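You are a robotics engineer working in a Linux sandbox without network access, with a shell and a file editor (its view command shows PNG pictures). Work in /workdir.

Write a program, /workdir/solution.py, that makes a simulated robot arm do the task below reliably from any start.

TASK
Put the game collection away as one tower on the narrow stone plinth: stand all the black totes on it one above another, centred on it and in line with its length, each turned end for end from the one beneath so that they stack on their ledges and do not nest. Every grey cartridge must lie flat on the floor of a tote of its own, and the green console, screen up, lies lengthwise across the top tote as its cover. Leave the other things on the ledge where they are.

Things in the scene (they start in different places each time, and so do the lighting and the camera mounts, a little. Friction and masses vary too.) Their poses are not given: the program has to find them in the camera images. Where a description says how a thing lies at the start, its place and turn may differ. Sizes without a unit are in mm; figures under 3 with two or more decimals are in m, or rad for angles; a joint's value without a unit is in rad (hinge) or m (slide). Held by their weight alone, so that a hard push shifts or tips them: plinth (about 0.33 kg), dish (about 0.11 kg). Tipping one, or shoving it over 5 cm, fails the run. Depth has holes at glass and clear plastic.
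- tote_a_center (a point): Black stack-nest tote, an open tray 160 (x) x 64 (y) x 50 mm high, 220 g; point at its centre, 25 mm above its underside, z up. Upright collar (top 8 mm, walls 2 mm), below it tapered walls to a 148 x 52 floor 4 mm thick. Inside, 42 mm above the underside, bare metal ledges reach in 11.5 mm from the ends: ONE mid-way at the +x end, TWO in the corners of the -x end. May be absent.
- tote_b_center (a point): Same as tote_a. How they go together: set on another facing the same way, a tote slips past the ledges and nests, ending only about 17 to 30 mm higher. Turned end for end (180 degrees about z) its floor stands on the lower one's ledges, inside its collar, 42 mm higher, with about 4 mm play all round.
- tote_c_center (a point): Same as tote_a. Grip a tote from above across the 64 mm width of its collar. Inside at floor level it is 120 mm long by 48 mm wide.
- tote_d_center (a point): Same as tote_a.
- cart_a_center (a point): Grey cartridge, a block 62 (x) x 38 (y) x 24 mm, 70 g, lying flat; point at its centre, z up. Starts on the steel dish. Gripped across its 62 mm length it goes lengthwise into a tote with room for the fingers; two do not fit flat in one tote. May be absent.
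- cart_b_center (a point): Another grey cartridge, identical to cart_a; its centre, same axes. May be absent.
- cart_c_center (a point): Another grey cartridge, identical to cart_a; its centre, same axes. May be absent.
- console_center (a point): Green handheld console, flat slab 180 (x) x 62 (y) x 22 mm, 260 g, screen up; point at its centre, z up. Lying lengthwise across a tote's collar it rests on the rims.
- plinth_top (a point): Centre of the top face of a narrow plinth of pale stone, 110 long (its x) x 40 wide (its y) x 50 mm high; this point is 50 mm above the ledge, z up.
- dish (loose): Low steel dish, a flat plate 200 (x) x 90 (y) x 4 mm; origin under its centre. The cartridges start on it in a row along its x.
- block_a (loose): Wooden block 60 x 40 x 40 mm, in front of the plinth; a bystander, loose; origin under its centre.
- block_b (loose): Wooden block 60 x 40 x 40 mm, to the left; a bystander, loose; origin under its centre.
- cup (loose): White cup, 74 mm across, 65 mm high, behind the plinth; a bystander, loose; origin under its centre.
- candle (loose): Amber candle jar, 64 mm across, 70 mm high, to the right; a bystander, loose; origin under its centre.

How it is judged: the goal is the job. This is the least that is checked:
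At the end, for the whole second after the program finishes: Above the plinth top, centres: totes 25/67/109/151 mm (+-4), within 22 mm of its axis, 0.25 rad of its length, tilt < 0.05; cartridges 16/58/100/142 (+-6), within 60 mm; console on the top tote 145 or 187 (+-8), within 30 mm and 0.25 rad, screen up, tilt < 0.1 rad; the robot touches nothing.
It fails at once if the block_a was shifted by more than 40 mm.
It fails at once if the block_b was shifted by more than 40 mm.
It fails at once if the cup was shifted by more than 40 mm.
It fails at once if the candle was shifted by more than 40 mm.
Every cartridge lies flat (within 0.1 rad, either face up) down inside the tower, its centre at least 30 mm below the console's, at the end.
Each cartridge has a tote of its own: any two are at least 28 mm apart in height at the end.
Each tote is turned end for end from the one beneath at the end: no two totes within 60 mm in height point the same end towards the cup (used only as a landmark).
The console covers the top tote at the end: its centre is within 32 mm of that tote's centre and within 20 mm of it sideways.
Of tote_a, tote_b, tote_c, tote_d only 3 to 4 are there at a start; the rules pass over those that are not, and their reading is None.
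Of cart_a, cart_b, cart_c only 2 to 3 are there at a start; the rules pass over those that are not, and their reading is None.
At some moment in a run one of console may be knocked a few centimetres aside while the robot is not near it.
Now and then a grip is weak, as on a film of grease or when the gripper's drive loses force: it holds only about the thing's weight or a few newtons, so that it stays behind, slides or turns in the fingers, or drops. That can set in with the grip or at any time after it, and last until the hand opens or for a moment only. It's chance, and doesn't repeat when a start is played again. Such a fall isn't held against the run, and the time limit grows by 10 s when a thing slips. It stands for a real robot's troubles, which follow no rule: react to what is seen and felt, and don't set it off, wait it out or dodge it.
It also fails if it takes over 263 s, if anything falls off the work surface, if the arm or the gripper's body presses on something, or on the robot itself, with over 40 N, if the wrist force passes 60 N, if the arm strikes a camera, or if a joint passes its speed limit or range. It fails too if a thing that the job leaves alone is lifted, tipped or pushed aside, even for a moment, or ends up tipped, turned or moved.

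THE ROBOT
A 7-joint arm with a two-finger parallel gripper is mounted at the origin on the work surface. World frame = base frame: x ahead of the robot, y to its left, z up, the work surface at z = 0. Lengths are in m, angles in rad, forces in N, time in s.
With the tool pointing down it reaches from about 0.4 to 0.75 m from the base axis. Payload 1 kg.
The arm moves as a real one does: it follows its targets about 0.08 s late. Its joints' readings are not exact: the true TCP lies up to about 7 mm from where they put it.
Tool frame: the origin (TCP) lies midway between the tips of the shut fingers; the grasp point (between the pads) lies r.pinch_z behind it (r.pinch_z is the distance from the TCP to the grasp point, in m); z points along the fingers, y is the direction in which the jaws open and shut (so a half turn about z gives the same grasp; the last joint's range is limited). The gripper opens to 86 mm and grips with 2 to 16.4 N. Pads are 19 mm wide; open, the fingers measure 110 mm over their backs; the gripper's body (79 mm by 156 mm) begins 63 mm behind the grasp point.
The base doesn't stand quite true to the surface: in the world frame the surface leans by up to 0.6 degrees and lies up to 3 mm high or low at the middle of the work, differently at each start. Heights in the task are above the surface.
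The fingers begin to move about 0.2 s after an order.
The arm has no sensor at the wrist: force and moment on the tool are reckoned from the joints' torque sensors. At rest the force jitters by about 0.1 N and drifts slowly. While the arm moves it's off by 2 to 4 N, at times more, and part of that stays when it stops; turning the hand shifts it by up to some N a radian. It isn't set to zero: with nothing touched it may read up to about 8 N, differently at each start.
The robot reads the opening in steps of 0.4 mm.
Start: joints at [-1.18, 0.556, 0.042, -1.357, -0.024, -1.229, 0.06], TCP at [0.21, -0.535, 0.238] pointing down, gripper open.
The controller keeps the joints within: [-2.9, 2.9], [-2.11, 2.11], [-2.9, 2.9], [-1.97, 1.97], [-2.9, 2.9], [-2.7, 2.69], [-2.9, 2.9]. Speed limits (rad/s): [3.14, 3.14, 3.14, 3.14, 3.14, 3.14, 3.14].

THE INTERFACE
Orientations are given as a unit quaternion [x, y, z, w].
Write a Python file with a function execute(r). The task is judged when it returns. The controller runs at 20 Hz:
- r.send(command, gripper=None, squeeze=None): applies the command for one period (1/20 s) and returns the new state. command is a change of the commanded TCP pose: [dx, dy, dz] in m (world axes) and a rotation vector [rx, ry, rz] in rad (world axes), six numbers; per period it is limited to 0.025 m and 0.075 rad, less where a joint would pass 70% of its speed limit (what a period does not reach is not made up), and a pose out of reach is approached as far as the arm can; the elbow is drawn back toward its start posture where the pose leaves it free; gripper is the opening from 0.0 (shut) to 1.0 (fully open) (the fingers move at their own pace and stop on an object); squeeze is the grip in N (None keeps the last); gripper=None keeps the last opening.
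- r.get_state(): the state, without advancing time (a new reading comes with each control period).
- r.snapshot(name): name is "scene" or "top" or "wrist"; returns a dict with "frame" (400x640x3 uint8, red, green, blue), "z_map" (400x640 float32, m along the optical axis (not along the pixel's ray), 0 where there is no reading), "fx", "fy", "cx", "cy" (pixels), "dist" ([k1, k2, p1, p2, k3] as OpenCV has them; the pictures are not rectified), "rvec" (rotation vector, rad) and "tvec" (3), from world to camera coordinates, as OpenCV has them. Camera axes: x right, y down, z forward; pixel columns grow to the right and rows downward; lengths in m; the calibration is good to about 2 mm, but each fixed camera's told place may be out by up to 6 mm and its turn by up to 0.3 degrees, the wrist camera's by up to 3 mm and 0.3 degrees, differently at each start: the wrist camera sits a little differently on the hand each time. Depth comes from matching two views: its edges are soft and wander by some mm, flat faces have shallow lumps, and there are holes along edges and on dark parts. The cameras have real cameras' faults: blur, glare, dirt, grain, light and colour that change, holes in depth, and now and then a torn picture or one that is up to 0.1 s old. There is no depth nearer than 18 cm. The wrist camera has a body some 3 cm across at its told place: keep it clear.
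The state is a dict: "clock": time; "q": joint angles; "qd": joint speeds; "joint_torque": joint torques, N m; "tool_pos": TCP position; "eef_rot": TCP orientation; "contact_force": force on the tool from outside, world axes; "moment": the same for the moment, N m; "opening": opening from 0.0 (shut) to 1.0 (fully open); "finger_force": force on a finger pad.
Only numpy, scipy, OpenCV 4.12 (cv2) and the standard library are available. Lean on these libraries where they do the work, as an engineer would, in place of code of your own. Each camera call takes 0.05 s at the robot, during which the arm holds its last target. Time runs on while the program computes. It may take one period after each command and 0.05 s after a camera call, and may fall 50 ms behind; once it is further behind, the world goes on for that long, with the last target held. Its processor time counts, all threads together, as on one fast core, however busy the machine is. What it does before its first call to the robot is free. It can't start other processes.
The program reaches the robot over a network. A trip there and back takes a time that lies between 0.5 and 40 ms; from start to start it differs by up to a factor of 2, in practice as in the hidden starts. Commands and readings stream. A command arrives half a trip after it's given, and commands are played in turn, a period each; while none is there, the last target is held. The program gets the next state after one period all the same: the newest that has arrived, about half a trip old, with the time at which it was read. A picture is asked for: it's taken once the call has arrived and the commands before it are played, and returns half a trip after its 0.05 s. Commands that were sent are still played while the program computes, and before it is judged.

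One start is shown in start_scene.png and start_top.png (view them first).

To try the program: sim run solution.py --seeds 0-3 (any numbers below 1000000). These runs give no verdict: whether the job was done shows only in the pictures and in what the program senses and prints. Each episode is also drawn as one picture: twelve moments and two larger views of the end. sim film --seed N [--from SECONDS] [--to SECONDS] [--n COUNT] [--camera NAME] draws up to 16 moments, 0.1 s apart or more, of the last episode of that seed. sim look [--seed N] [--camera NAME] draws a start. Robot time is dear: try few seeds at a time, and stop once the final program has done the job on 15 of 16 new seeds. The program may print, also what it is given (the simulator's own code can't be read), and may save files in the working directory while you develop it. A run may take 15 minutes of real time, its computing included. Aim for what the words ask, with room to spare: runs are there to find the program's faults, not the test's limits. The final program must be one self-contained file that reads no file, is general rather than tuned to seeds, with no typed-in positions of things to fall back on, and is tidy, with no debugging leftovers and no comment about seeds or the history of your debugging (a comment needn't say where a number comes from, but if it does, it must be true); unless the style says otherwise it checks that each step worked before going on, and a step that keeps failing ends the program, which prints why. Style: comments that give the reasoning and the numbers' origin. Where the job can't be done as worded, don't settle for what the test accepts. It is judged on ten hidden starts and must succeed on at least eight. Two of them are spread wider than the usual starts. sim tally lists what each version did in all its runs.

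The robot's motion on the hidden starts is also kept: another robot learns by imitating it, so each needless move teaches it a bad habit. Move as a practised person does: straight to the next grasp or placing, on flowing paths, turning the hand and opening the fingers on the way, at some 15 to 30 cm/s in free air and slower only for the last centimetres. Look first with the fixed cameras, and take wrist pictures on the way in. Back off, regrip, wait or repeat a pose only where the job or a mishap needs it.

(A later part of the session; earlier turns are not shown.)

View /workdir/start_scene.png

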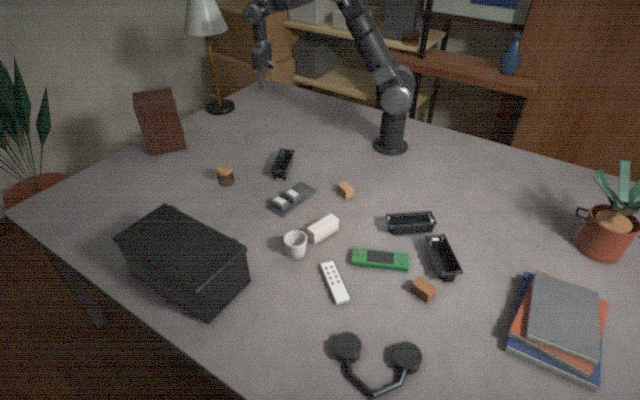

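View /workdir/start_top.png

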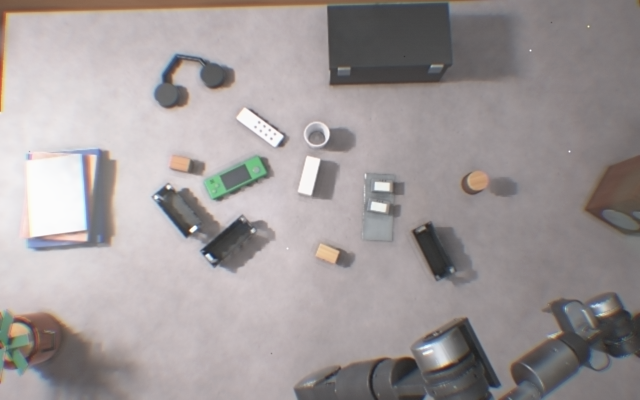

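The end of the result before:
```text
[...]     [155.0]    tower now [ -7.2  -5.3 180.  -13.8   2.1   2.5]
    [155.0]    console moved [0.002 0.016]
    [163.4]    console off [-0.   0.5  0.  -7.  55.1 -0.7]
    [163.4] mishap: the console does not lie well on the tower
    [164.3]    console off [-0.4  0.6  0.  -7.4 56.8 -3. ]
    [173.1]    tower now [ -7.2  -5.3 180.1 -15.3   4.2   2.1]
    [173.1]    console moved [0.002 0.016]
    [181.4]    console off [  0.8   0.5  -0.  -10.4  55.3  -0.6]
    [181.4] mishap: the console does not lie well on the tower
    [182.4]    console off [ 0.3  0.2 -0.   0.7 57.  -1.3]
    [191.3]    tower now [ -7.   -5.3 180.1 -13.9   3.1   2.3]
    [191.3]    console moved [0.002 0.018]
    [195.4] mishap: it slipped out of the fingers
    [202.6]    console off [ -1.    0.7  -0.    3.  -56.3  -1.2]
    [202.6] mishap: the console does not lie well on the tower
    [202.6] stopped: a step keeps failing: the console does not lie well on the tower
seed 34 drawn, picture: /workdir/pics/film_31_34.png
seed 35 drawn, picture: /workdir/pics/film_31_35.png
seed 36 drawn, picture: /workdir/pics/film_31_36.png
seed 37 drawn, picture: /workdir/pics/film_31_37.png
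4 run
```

```bash
cd /workdir; cp data/out.txt data/out34.txt; awk '/seed 34: ran/,/seed 35: ran/' data/out.txt | cut -c1-170| tail -22; awk '/seed 37: ran/,/ 100.4/' data/out.txt | cut -c1-170 | tail -38; python3 dev/show.py 35 8 13; cp data/v.png data/a.png;  python3 dev/show.py 37 33 101; cp data/v.png data/b.png; python3 dev/show.py 37 70 83
```

View /workdir/data/a.png

View /workdir/data/b.png

View /workdir/data/v1.png

```text
    [ 18.1]    down felt=True short=-1.2 err=[0.1 0.1]
    [ 20.6]    contents False None
    [ 23.8]    held [-0.0007  0.      0.0204  0.      0.0061  0.    ] -> [-0.0008  0.0013  0.0191  0.0007 -0.0258 -0.    ]
    [ 24.0] INJECT tote [0.469 0.137 0.105] tower dist 0.003
    [ 24.4]    down felt=True short=8.2 err=[-0.1  1.6]
    [ 24.4]    held [-0.0008  0.0013  0.0191  0.0007 -0.0258 -0.    ] -> [-0.0049  0.0016  0.0137  0.007  -0.0051 -0.    ]
    [ 24.9]    tower off [-4.4 -0.4  2.3  9.  14.3  0.4]
    [ 27.7]    contents True (array([-0.0198, -0.0001, -0.0226]), np.True_)
    [ 32.1]    held [ 0.0004  0.      0.0165 -0.      0.0204  0.    ] -> [ 0.0011  0.0014  0.0168 -0.0021  0.0048 -0.    ]
    [ 33.4]    down felt=True short=-1.2 err=[-0.3 -0.3]
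    [ 33.8]    tower off [-1.6 -0.1 -0.4 -1.7  7.3 -0.2]
    [ 35.3]    contents True (array([-0.0012,  0.0003, -0.0215]), np.True_)
    [ 39.2]    held [ 0.0005  0.      0.0165 -0.     -0.0014 -0.    ] -> [ 0.0017  0.0012  0.0179  0.0002  0.0033 -0.0001]
    [ 40.6]    down felt=True short=-0.4 err=[ 0. -0.]
    [ 41.0]    tower off [-2.4 -0.4 -1.  -0.6 -7.9  0.2]
    [ 41.0]    console moved [0.001 0.002]
    [ 46.8]    held [ 0.0004  0.      0.0143 -0.      0.0187  0.    ] -> [ 0.0012  0.0012  0.0153 -0.0049  0.0084  0.0001]
    [ 47.9]    down felt=True short=0.4 err=[ 0.2 -0.3]
    [ 49.1]    console off [-1.1  0.5 -0.1  4.7  2.3 -4.3]
    [ 49.1] the tower is complete
    LOG a1e1c064
seed 35: ran (84.83 s, 1.11 s of it while the program computed)
    [136.8]    tower now [ -7.   -5.3 180.5 -11.    1.9   2.2]
    [136.8]    console moved [0.002 0.016]
    [143.1]    held [0.0002 0.     0.0154 0.     0.0172 0.    ] -> [ 0.0004  0.0008  0.0152 -0.001   0.0211 -0.0001]
    [144.0]    down felt=True short=1.9 err=[ 0.3 -0.3]
    [145.2]    console off [ 0.1  0.2 -0.4 -0.9 55.6  0.3]
    [145.2] mishap: the console does not lie well on the tower
    [146.2]    console off [-0.6  0.1 -0.4 -0.4 56.5 -0.2]
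    [152.1]    down felt=True short=-0.1 err=[-0.2 -0.6]
    [155.0]    tower now [ -7.2  -5.3 180.  -13.8   2.1   2.5]
    [155.0]    console moved [0.002 0.016]
    [161.2]    held [0.0003 0.     0.0154 0.     0.0169 0.    ] -> [-0.0001  0.0007  0.0157 -0.0041  0.0258 -0.0001]
    [162.1]    down felt=True short=0.0 err=[ 0.7 -0.2]
    [163.4]    console off [-0.   0.5  0.  -7.  55.1 -0.7]
    [163.4] mishap: the console does not lie well on the tower
    [164.3]    console off [-0.4  0.6  0.  -7.4 56.8 -3. ]
    [170.2]    down felt=True short=-0.0 err=[ 0.  -0.6]
    [173.1]    tower now [ -7.2  -5.3 180.1 -15.3   4.2   2.1]
    [173.1]    console moved [0.002 0.016]
    [179.2]    held [ 0.0003  0.      0.0154 -0.      0.0171  0.    ] -> [-0.0013  0.0008  0.0149 -0.0027  0.0194 -0.0001]
    [180.2]    down felt=True short=-0.8 err=[ 0.5 -0.3]
    [181.4]    console off [  0.8   0.5  -0.  -10.4  55.3  -0.6]
    [181.4] mishap: the console does not lie well on the tower
    [182.4]    console off [ 0.3  0.2 -0.   0.7 57.  -1.3]
    [188.3]    down felt=True short=0.3 err=[-0.3 -0.6]
    [191.3]    tower now [ -7.   -5.3 180.1 -13.9   3.1   2.3]
    [191.3]    console moved [0.002 0.018]
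    [195.4] mishap: it slipped out of the fingers
    [200.3]    held [ 0.      0.      0.0154 -0.      0.0161 -0.    ] -> [ 0.001   0.0007  0.0156 -0.0044  0.0268 -0.    ]
    [201.4]    down felt=True short=-0.1 err=[ 0.8 -0.3]
    [202.6]    console off [ -1.    0.7  -0.    3.  -56.3  -1.2]
    [202.6] mishap: the console does not lie well on the tower
    [202.6] stopped: a step keeps failing: the console does not lie well on the tower
    LOG ad4cf59d
seed 34 drawn, picture: /workdir/pics/film_31_34.png
seed 35 drawn, picture: /workdir/pics/film_31_35.png
seed 36 drawn, picture: /workdir/pics/film_31_36.png
seed 37 drawn, picture: /workdir/pics/film_31_37.png
4 run
```

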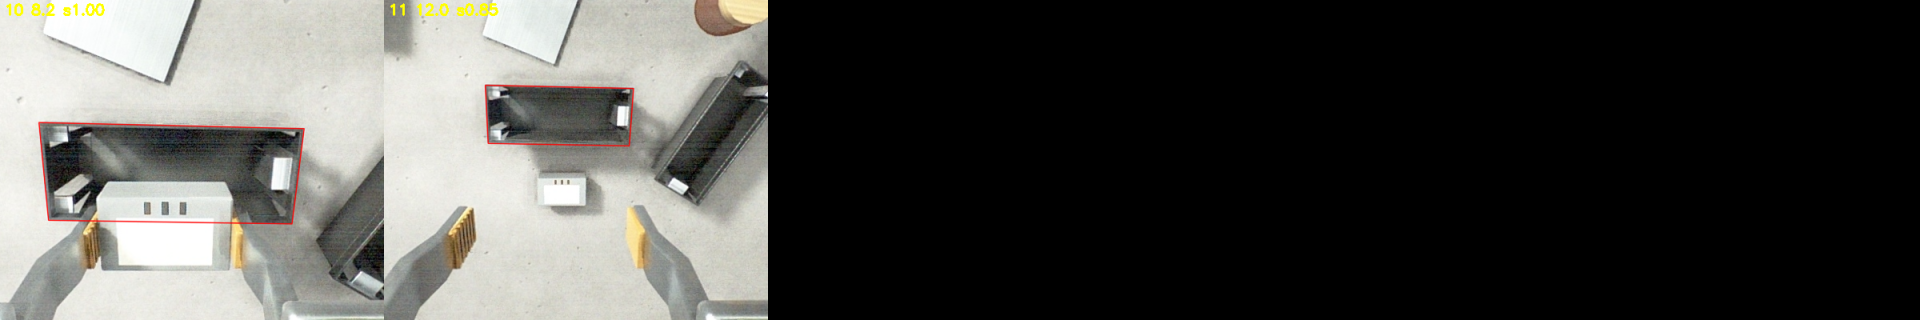

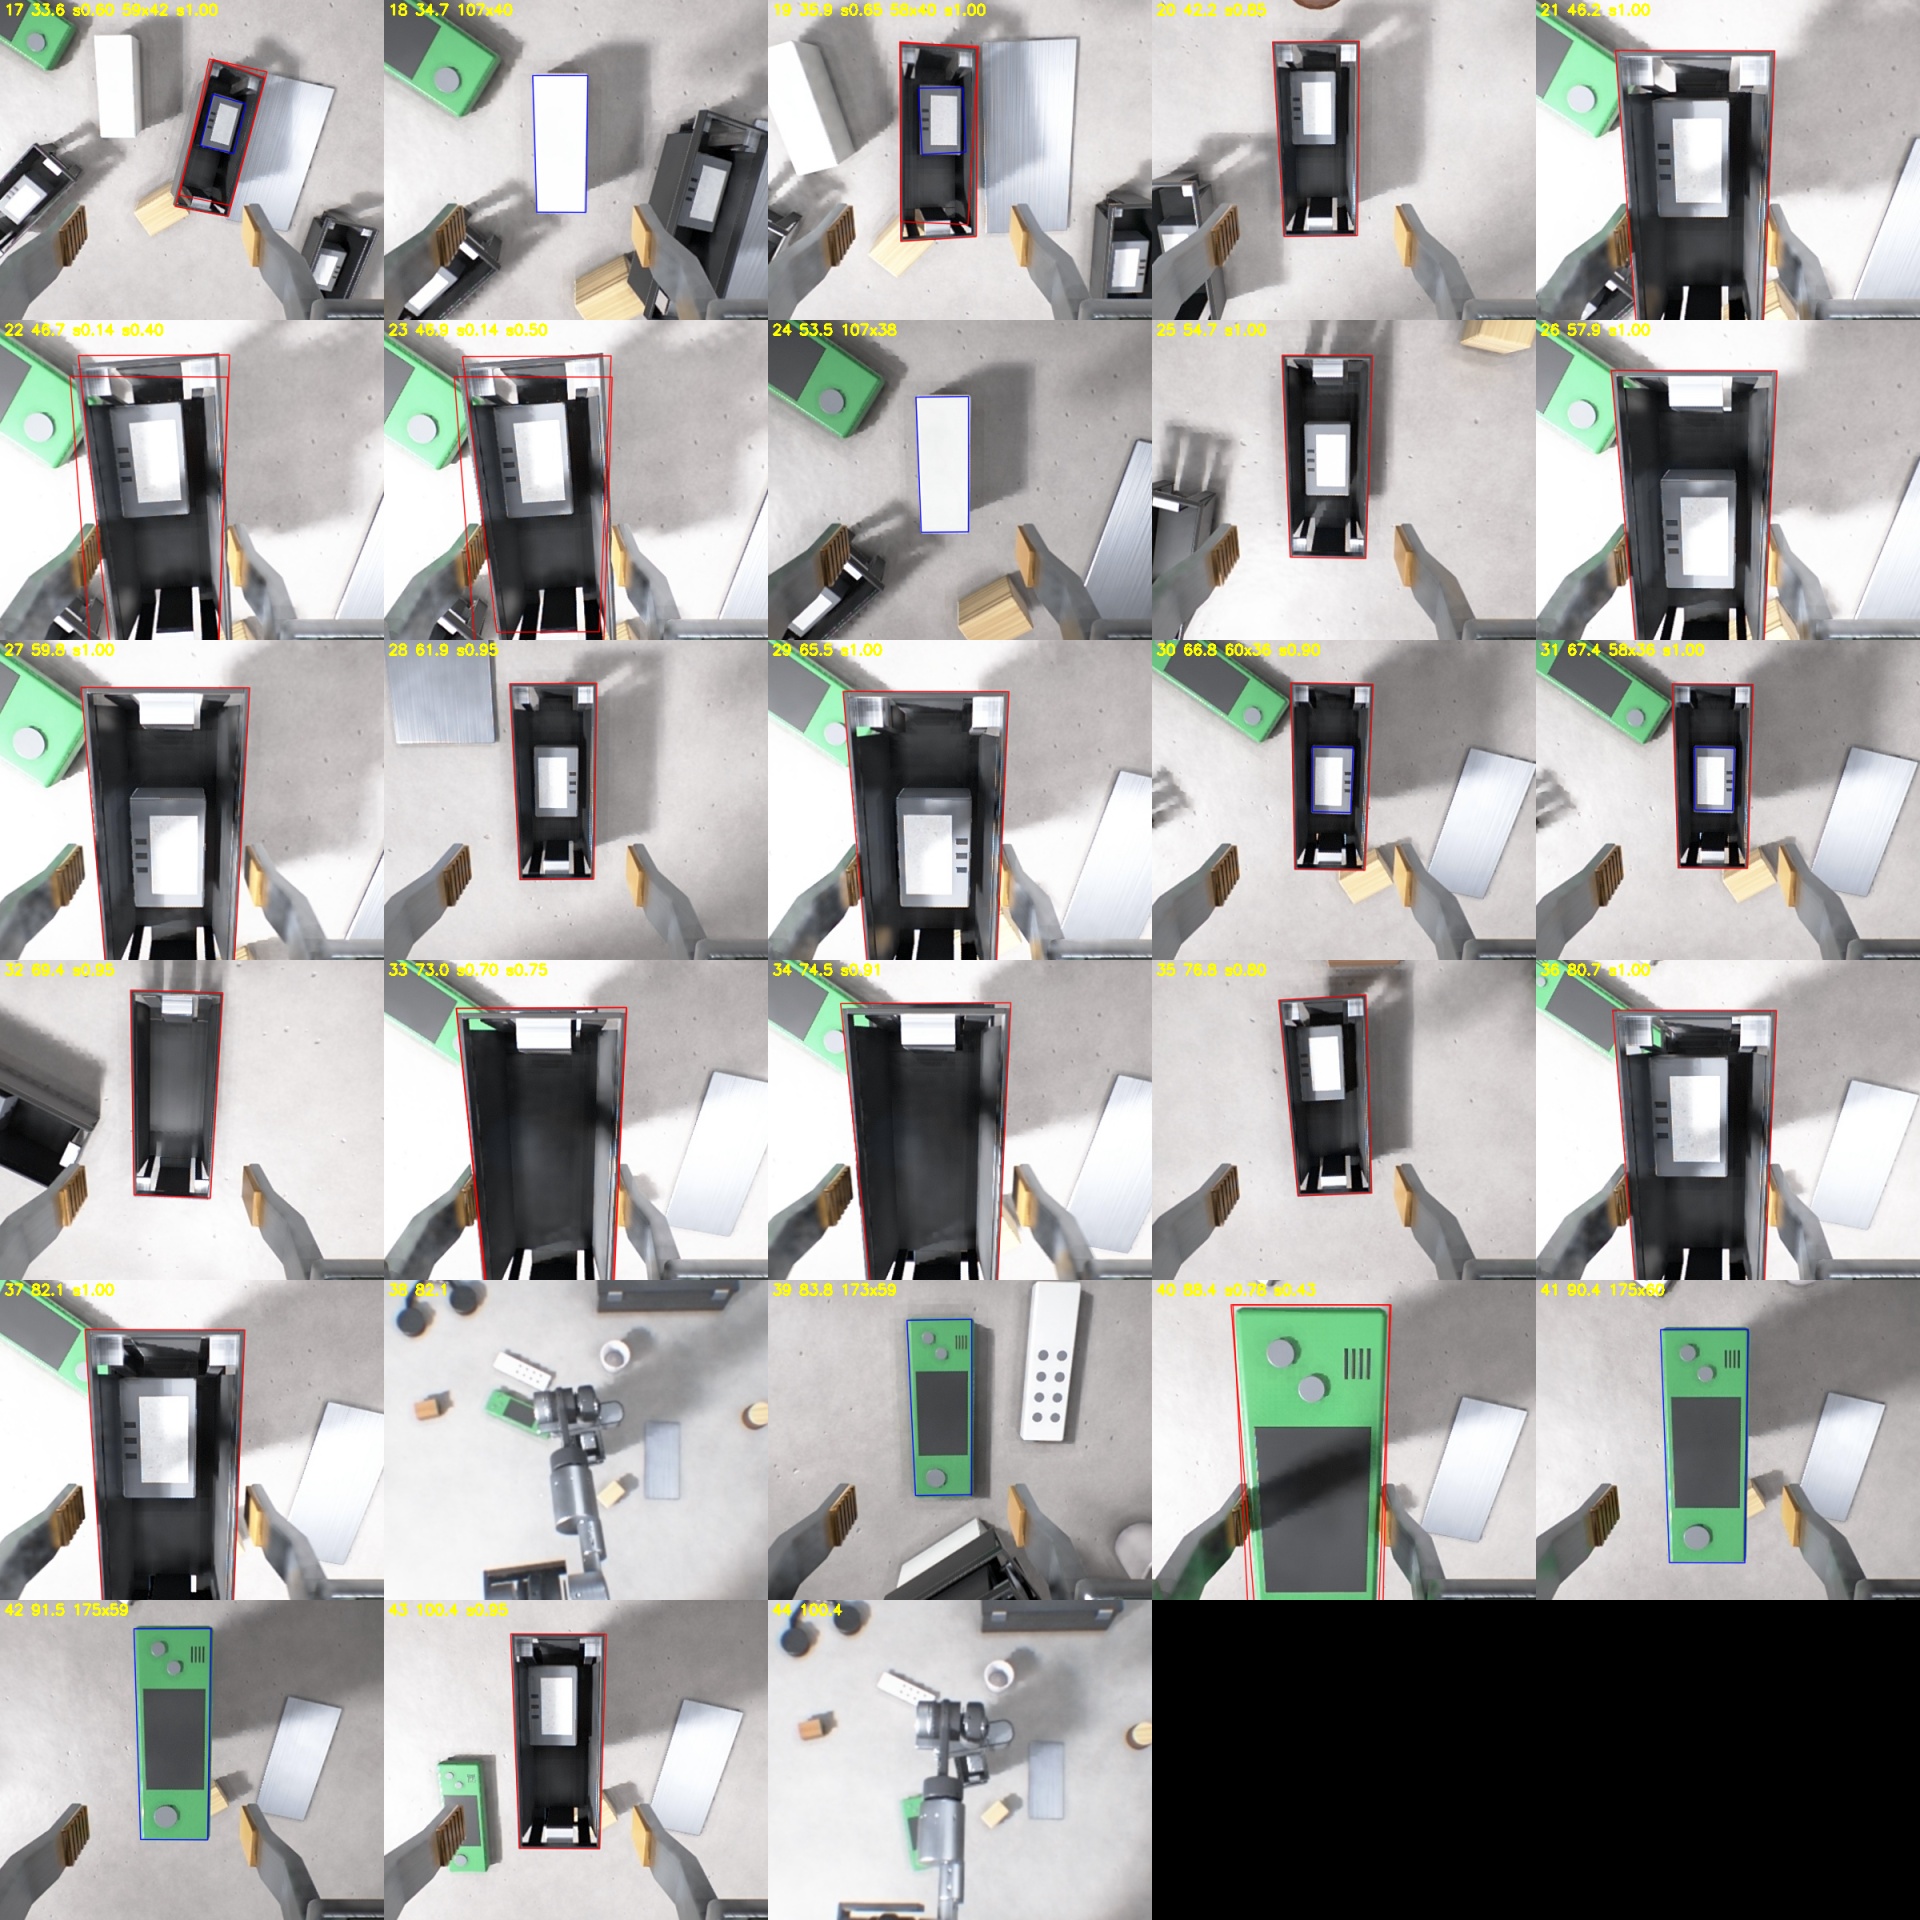

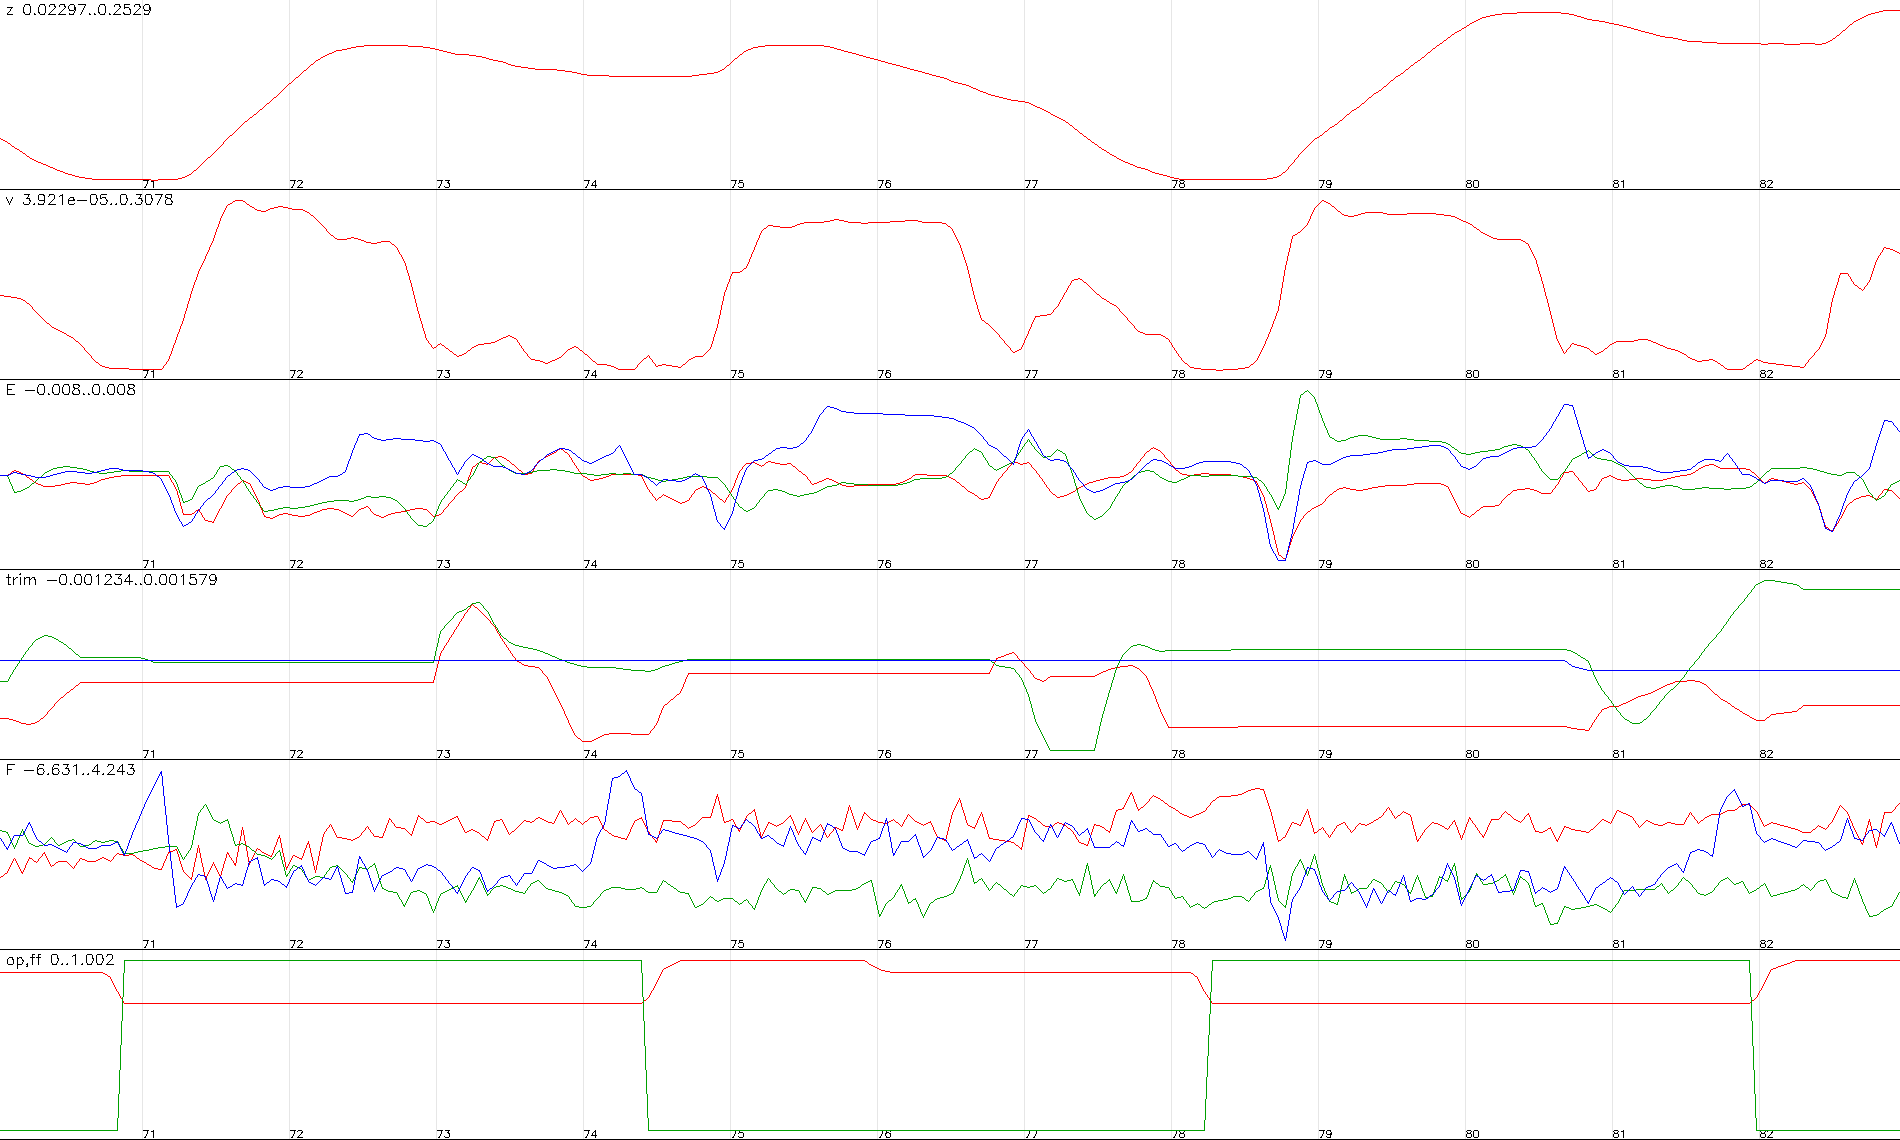

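```bash
cd /workdir; awk '/seed 37: ran/,/ 90.4/' data/out34.txt | cut -c1-170 | head -44 | tail -16; python3 - <<'E'
import sys; sys.path.insert(0,'dev'); from ed import *
sub('a_base.py','''TOTE_TAPER = 0.006      # the underside is this much smaller all round than the collar
''','''LEDGE_EDGE = 0.0685     # the ledges begin this far from a tote's centre
''')
sub('b_view.py','''    def __init__(self, view, kind):
        self.view, self.half = view, np.array(SIZE[kind][:2]) / 2
''','''    def __init__(self, view, kind, ledge=None):
        """`ledge` holds the y of points along the edge of the ledge at +x, if that end is known."""
        self.view, self.half, self.ledge = view, np.array(SIZE[kind][:2]) / 2, ledge
''','''        along = np.cross((0, 0, 1), out)
        share = np.tile(np.linspace(-0.9, 0.9, per_side), 4)[:, None]
        points = (out + share * along) * (*self.half, 0)
''','''        share = np.tile(np.linspace(-0.9, 0.9, per_side), 4)[:, None]
        points = (out + share * np.cross((0, 0, 1), out)) * (*self.half, 0)
        if self.ledge is not None:
            # A fifth side, counted twice: unlike the rim it cannot be taken for that of a tote beneath.
            ys = np.resize(self.ledge, 2 * per_side)
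            points = np.vstack([points, [(LEDGE_EDGE, y, -COLLAR) for y in ys]])
            out, sides = np.vstack([out, [(1, 0, 0)] * len(ys)]), np.r_[sides, [4] * len(ys)]
        along = np.cross((0, 0, 1), out)
''','''        return [(points - inset * out)[seen] for inset in insets], normals[seen], sides[seen]''','''        out[sides == 4] = 0     # the ledge has but one edge
        return [(points - inset * out)[seen] for inset in insets], normals[seen], sides[seen]''',
'''        """Outward rise of the image at each inset, offset and outline point."""
        edges, normals, _ = self.points(p, 8, insets)
        if not len(normals):
            return np.zeros((len(insets), len(offsets), 1))
        gradient, poses = self.gradient(blur), matrix(p) @ matrix(offsets)
        return [np.einsum("gnk,nk->gn", sample(gradient, self.view.project(apply(poses, edge))), normals)
                for edge in edges]''','''        """Outward rise of the image at each inset, offset and outline point; and the points' sides."""
        edges, normals, sides = self.points(p, 8, insets)
        if not len(sides):
            return np.zeros((len(insets), len(offsets), 0)), sides
        gradient, poses = self.gradient(blur), matrix(p) @ matrix(offsets)
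        return [np.einsum("gnk,nk->gn", sample(gradient, self.view.project(apply(poses, edge))), normals)
                for edge in edges], sides''','''        rise, = self.rises(p, 3, offsets, [0.001])''','''        (rise,), _ = self.rises(p, 3, offsets, [0.001])''',
'''        outside, outer, *inner = self.rises(p, 1.1, offsets, (-0.002,) + self.insets)
        merit = np.minimum(np.maximum(outer, -0.5 * outer), 0.2) - 0.7 * np.minimum(np.abs(outside), 0.2)
        for rise in inner:
            merit += 0.5 * np.minimum(np.abs(rise), 0.2)
''','''        (outside, outer, *inner), sides = self.rises(p, 1.1, offsets, (-0.002,) + self.insets)
        merit = np.minimum(np.maximum(outer, -0.5 * outer * (sides < 4)), 0.2)
        merit -= 0.7 * np.minimum(np.abs(outside), 0.2) * (sides < 4)
        for rise in inner:
            merit += 0.5 * np.minimum(np.abs(rise), 0.2) * (sides < 4)
''')
between('f_read.py','def read_held','def screen_is_up','''def read_held(view, kind, guess, reversed_, least=0.5):
    """A tote or the console between the fingers, where it may have slid or swung."""
    ledge = None
    if kind == "tote":
        ledge = (-0.026, -0.022, 0.022, 0.026) if reversed_ else (-0.007, -0.003, 0.003, 0.007)
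    outline = Outline(view, kind, ledge)
    # The thing is too near for depth, so whatever has depth beside it is background.
    outline.add_depth(view.depth > 0, 0.15)
    # The pads fix its yaw and roll, and its y varies with the camera's mount alone. Unless
    # it has slipped, its pitch is known better from the grasp than the picture can tell.
    near = dict(x=span(0.005, 0.001), y=span(0.004, 0.001), z=span(0.004, 0.002))
    fit = outline.refine(outline.fine(guess, pose_grid(**near)), (0.003, 0.002, 0.002, 0.006, 0.005, 0.002))
    if fit.support < 0.8:
        p = outline.coarse(pose(guess[0], fit.pose[1], guess[2]), pose_grid(
            x=span(0.016, 0.002), z=span(0.014, 0.0035) - 0.007, pitch=span(0.6, 0.04)))
        slipped = outline.refine(outline.fine(p, pose_grid(pitch=span(0.02, 0.02), **near)),
                                 (0.003, 0.002, 0.002, 0.006, 0.02, 0.002))
        fit = slipped if slipped.support > fit.support + 0.12 else fit
    return fit.pose if fit.support >= least else None


''')
sub('f_read.py','''        if wall.sum() > 15:
''','''        middle = compose(fit.pose, pose(*(sign * half * (np.arange(2) == axis))))[:3]
        if wall.sum() > 15 and (middle - view.camera[:3, 3]) @ view.camera[:3, 2] > 0.192:    # depth's range
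''','''def read_block(''','''def read_plinth(view, guess):
    """The plinth's top; the table shows its lean better than the narrow face does."""
    p, table = read_block(view, "plinth", guess, 0.022), view.table()
    if p is None or table is None:
        return None
    return on_plane(table, p, p[2] - level(table, p))


def read_block(''')
sub('i_job.py','''lambda v: read_held(v, kind, self.held), in_hand_frame=True)''','''lambda v: read_held(v, kind, self.held, self.reversed),
                                   in_hand_frame=True)''','''left_at), least=0.65), in_hand_frame=True)''','''left_at), self.reversed, 0.6), in_hand_frame=True)''',
'''lambda v: read_block(v, "plinth", world.plinth, 0.022))''','''lambda v: read_plinth(v, world.plinth))''','''lambda v: read_block(v, "plinth", top))''','''lambda v: read_plinth(v, top))''',
'''            height = top[2] - level(world.ground, top)
            tote.pose, _ = self.observe("the tower", lambda v: read_tote(v, tote.pose, height, 0.036))
''','''            tote.pose, _ = self.observe("the tower", lambda v: read_fallen_tote(v, tote.pose))
''','''            world.tower_known = world.centred(tote.pose)
''','''            world.tower_known = world.stands_well(tote.pose)
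''','''        if (nests or not world.centred(tote.pose)
                or (np.abs(off) > (0.007, 0.006, 0.005, 0.08, 0.05, 0.06)).any()):''','''        if nests or not world.stands_well(tote.pose) or (np.abs(off[:4]) > (0.007, 0.006, 0.005, 0.08)).any():''',
'''(0.012, 0.008, 0.006, 0.1, 0.05, 0.06)''','''(0.012, 0.008, 0.006, 0.1, 0.035, 0.05)''')
between('g_world.py','    def centred','    def over_tower','''    def stands_well(self, p):
        """Whether a tote is level over the plinth, with its weight well inside the 20 mm to the edge.

        With one end on the rim of the tote beneath it would lean by 8 in 148, or 0.054 rad.
        """
        off = compose(inverse(self.plinth), self.outward(p))
        return bool((np.abs(off[[0, 1, 3, 4, 5]]) < (0.014, 0.010, 0.13, 0.035, 0.05)).all())

''')
sub('f_read.py','''def read_tote(view, guess, height=SIZE["tote"][2], reach=0.021):
    """A tote that stands level with its rim `height` above the table."""''','''def read_tote(view, guess, reach=0.021):
    """A tote that stands on the table."""''','on_plane(table, guess, height)','on_plane(table, guess, SIZE["tote"][2])',
'''                                        (0.005, 0.005, 0.002, 0.05, 0.02, 0.015)))''','''                                        (0.005, 0.005, 0.002, 0.05, 0.007, 0.01)))''')
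E
cat src/[a-z]_*.py > dev/full.py
python3 - <<'E'
s=open('/workdir/dev/ev.py').read()
s=s.replace("pose(0,0,.017))","pose(0,0,p[2]+.001,0,p[4]*.7),REV)").replace("        for mode in range(3):","""        v=mk(L['shots'][i][2],cam,mount,op,0); g=lambda y: v.look_up(v.grey,apply(matrix(p),patch(.070,.075,y-.003,y+.003,-.008,.001))).mean(); REV=g(0)<(g(.023)+g(-.023))/2
        if len(sys.argv) and not held: continue
        for mode in range(3):""")
open('/workdir/dev/ev.py','w').write(s)
E
python3 dev/ev.py 37 34 35 36 10 11 | grep -v ' C '
```

```text
    [ 66.0] mishap: it slipped out of the fingers
    [ 66.8]    located tote [0.58       0.044      0.13742253 0.13089969 0.         0.        ]
    [ 67.4]    contents True (array([ 0.0005,  0.0003, -0.0201]), np.True_)
    [ 67.4]    tower off [ -4.7  -1.1  -0.8 -11.5  -2.9  -0.5]
    [ 69.4]    contents False None
    [ 73.0]    held [ 0.0003  0.      0.0176 -0.     -0.0108  0.    ] -> [ 0.0015  0.0006  0.0172  0.003  -0.04   -0.    ]
    [ 74.2]    down felt=True short=2.6 err=[0.  0.1]
    [ 74.5]    tower off [-0.9 -1.   2.  -0.1 11.6  8.8]
    [ 76.8]    contents True (array([-0.0277, -0.0021, -0.0208]), np.True_)
    [ 80.7]    held [0.0001 0.     0.0167 0.     0.0135 0.    ] -> [ 0.0009  0.001   0.0169 -0.0025  0.017   0.    ]
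    [ 81.7]    down felt=True short=2.7 err=[ 0.6 -1.3]
    [ 82.1]    tower off [-0.3 -2.1  1.7 -2.  38.4  8.7]
    [ 82.1]    console moved [-0.    -0.003]
    [ 88.4]    held [ 0.0011  0.      0.0158  0.      0.0141 -0.    ] -> [ 0.0004  0.0007  0.016  -0.0025  0.0245 -0.0001]
    [ 89.2]    down felt=True short=3.4 err=[ 0.1 -0.3]
    [ 90.4]    console off [-0.6  0.7  2.   3.2 55.9 -0.2]
37 21 H 1.00  | None 0.35 | None 0.20 | None 0.10
37 22 H 0.14  | None 0.20 | None 0.35 | None 0.22
37 23 H 0.14  | None 0.30 | None 0.27 | None 0.20
37 26 H 1.00  [-1.5  1.0 17.1 -0.6 -0.8] s0.65 56ms | None 0.35 | None 0.40
37 27 H 1.00  [-0.8 -1.8 17.7 -4.5 -7.4] s0.57 52ms | [ 1.0 -1.1  2.4] 0.70 | None 0.45
37 29 H 1.00  | None 0.40 | None 0.30 | None 0.25
37 33 H 0.70  [ -2.5   0.9  18.1  -2.5 -25.2] s0.60 53ms | [-0.0 -0.2 -0.3] 0.55 | None 0.40
37 34 H 0.91  [ -0.8   0.7  17.8  -0.2 -20.5] s0.60 53ms | [0.7 0.2 4.4] 0.55 | None 0.25
37 36 H 1.00  | None 0.45 | None 0.40 | None 0.20
37 37 H 1.00  [-1.1 -1.9 12.4 -2.3 39.8] s0.65 58ms | None 0.45 | None 0.21
34 14 H 0.88  [ -3.1   1.3  19.8   2.1 -16.1] s0.60 57ms | [2.3 0.0 0.1] 0.62 | None 0.25
34 15 H 0.88  [-4.9  1.4 13.3  8.1 -5.5] s0.89 17ms | [0.1 0.1 0.5] 1.00 | [0.1 0.4 0.7] 0.75
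34 16 H 1.00  [-5.8  3.4 14.2  7.1 -7.4] s0.56 61ms | [-0.1 -0.4 -0.5] 0.60 | [ 2.1 -0.6 -4.5] 0.70
34 18 H 1.00  [-1.2  1.3 16.6 -2.3  3.5] s0.80 16ms | [-0.0 -0.1 -0.1] 0.75 | None 0.35
34 19 H 0.95  [ 0.4  1.8 17.3 -2.5  6.9] s0.70 57ms | [-0.0 -0.1  0.0] 0.65 | None 0.40
34 21 H 1.00  | None 0.45 | None 0.45 | None 0.30
34 22 H 1.00  [-4.8  0.9 17.7  0.5 -3.5] s0.50 55ms | None 0.45 | None 0.40
35 29 H 1.00  | None 0.33 | None 0.35
35 30 H 1.00  [-3.5 -0.7 23.3  0.9 11.6] s0.56 53ms | None 0.30 | None 0.33
35 32 H 1.00  [ 0.2 -0.2 18.8 -2.1  5.3] s0.70 52ms | [-0.1 -0.0 -0.1] 0.65 | None 0.35
35 33 H 1.00  [ 0.9 -0.7 20.3  0.1  1.3] s0.75 54ms | [ 0.2 -1.4  4.4] 0.85 | [-0.0  0.0  0.4] 0.50
35 35 H 0.86  [-4.2 -2.1 18.8 -2.1  3.3] s0.80 17ms | [-0.3 -0.1 -0.1] 0.50 | None 0.25
35 36 H 0.93  [-1.5 -1.1 19.3  2.6  3.3] s0.50 53ms | None 0.40 | None 0.33
35 38 H 1.00  [-1.4 -0.1 18.8 -0.7 12.6] s0.75 51ms | [-0.0 -0.1  0.0] 0.55 | None 0.45
35 39 H 0.85  [ 0.5 -1.1 19.0 -0.3  1.9] s0.60 57ms | [-0.3 -0.1  0.2] 0.50 | None 0.25
36 20 H 0.78  | None 0.35 | None 0.35 | None 0.35
36 21 H 1.00  [-0.4 -2.1 16.8 -3.3 78.1] s0.65 53ms | [-0.1 -0.1 -0.7] 0.50 | None 0.20
36 23 H 0.88  [ 0.9 -0.9 18.1 -4.1 17.4] s0.88 15ms | [-0.0 -0.1 -0.1] 0.88 | None 0.38
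36 24 H 1.00  [-0.5 -0.3 17.9 -5.5 14.7] s0.65 52ms | None 0.40 | [ 2.4 -0.7  1.3] 0.57
36 26 H 0.89  [-3.5 -0.9 18.3 -3.2 -7.2] s0.70 49ms | [-0.2 -0.1 -0.2] 0.80 | None 0.40
36 27 H 1.00  [ -2.3  -1.2  18.1  -3.9 -11.3] s0.95 16ms | [-0.3 -0.1 -0.1] 0.64 | None 0.20
36 29 H 1.00  | None 0.30 | None 0.30 | None 0.45
36 30 H 1.00  [-1.0 -1.1 17.4 -3.0  3.3] s0.80 17ms | [-0.1 -0.1 -0.4] 0.60 | None 0.29
10 16 H 0.88  [-1.7  1.5 14.8  1.3 10.1] s0.70 56ms | None 0.15 | None 0.15
10 17 H 0.60  | None 0.50 | None 0.45 | None 0.05
10 19 H 0.85  | None 0.33 | None 0.30 | None 0.30
10 20 H 0.70  [-0.1  1.6 19.8  2.6 10.3] s0.75 55ms | [-2.7 -0.2 -2.3] 0.50 | None 0.25
10 22 H 1.00  [-3.2  1.4 16.0 -0.7  4.5] s0.85 16ms | [0.1 0.5 2.7] 0.62 | [2.2 0.7 3.7] 0.88
10 23 H 0.80  | None 0.45
11 12 H 0.90  [-1.7 -0.7 18.1 -2.1  6.9] s0.80 15ms | [-0.1 -0.1 -0.3] 0.78 | None 0.35
11 13 H 0.70  [-1.8 -0.8 17.7 -2.2  9.3] s0.85 17ms | [-0.1 -0.1  0.1] 0.70 | None 0.40
11 15 H 0.90  [-2.0 -0.8 22.4 -1.0  4.0] s1.00 15ms | [0.0 0.0 0.1] 1.00 | None 0.38
11 16 H 0.85  | None 0.44 | None 0.25
11 18 H 0.90  [-1.4 -0.7 20.2 -3.0 11.0] s0.75 53ms | [-0.0 -0.1  0.0] 0.67 | None 0.40
11 19 H 0.90  [-0.4 -0.2 20.1 -3.8 13.5] s0.70 53ms | [-0.2 -0.0 -0.0] 0.73 | [-0.3  0.2  0.9] 0.65
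```

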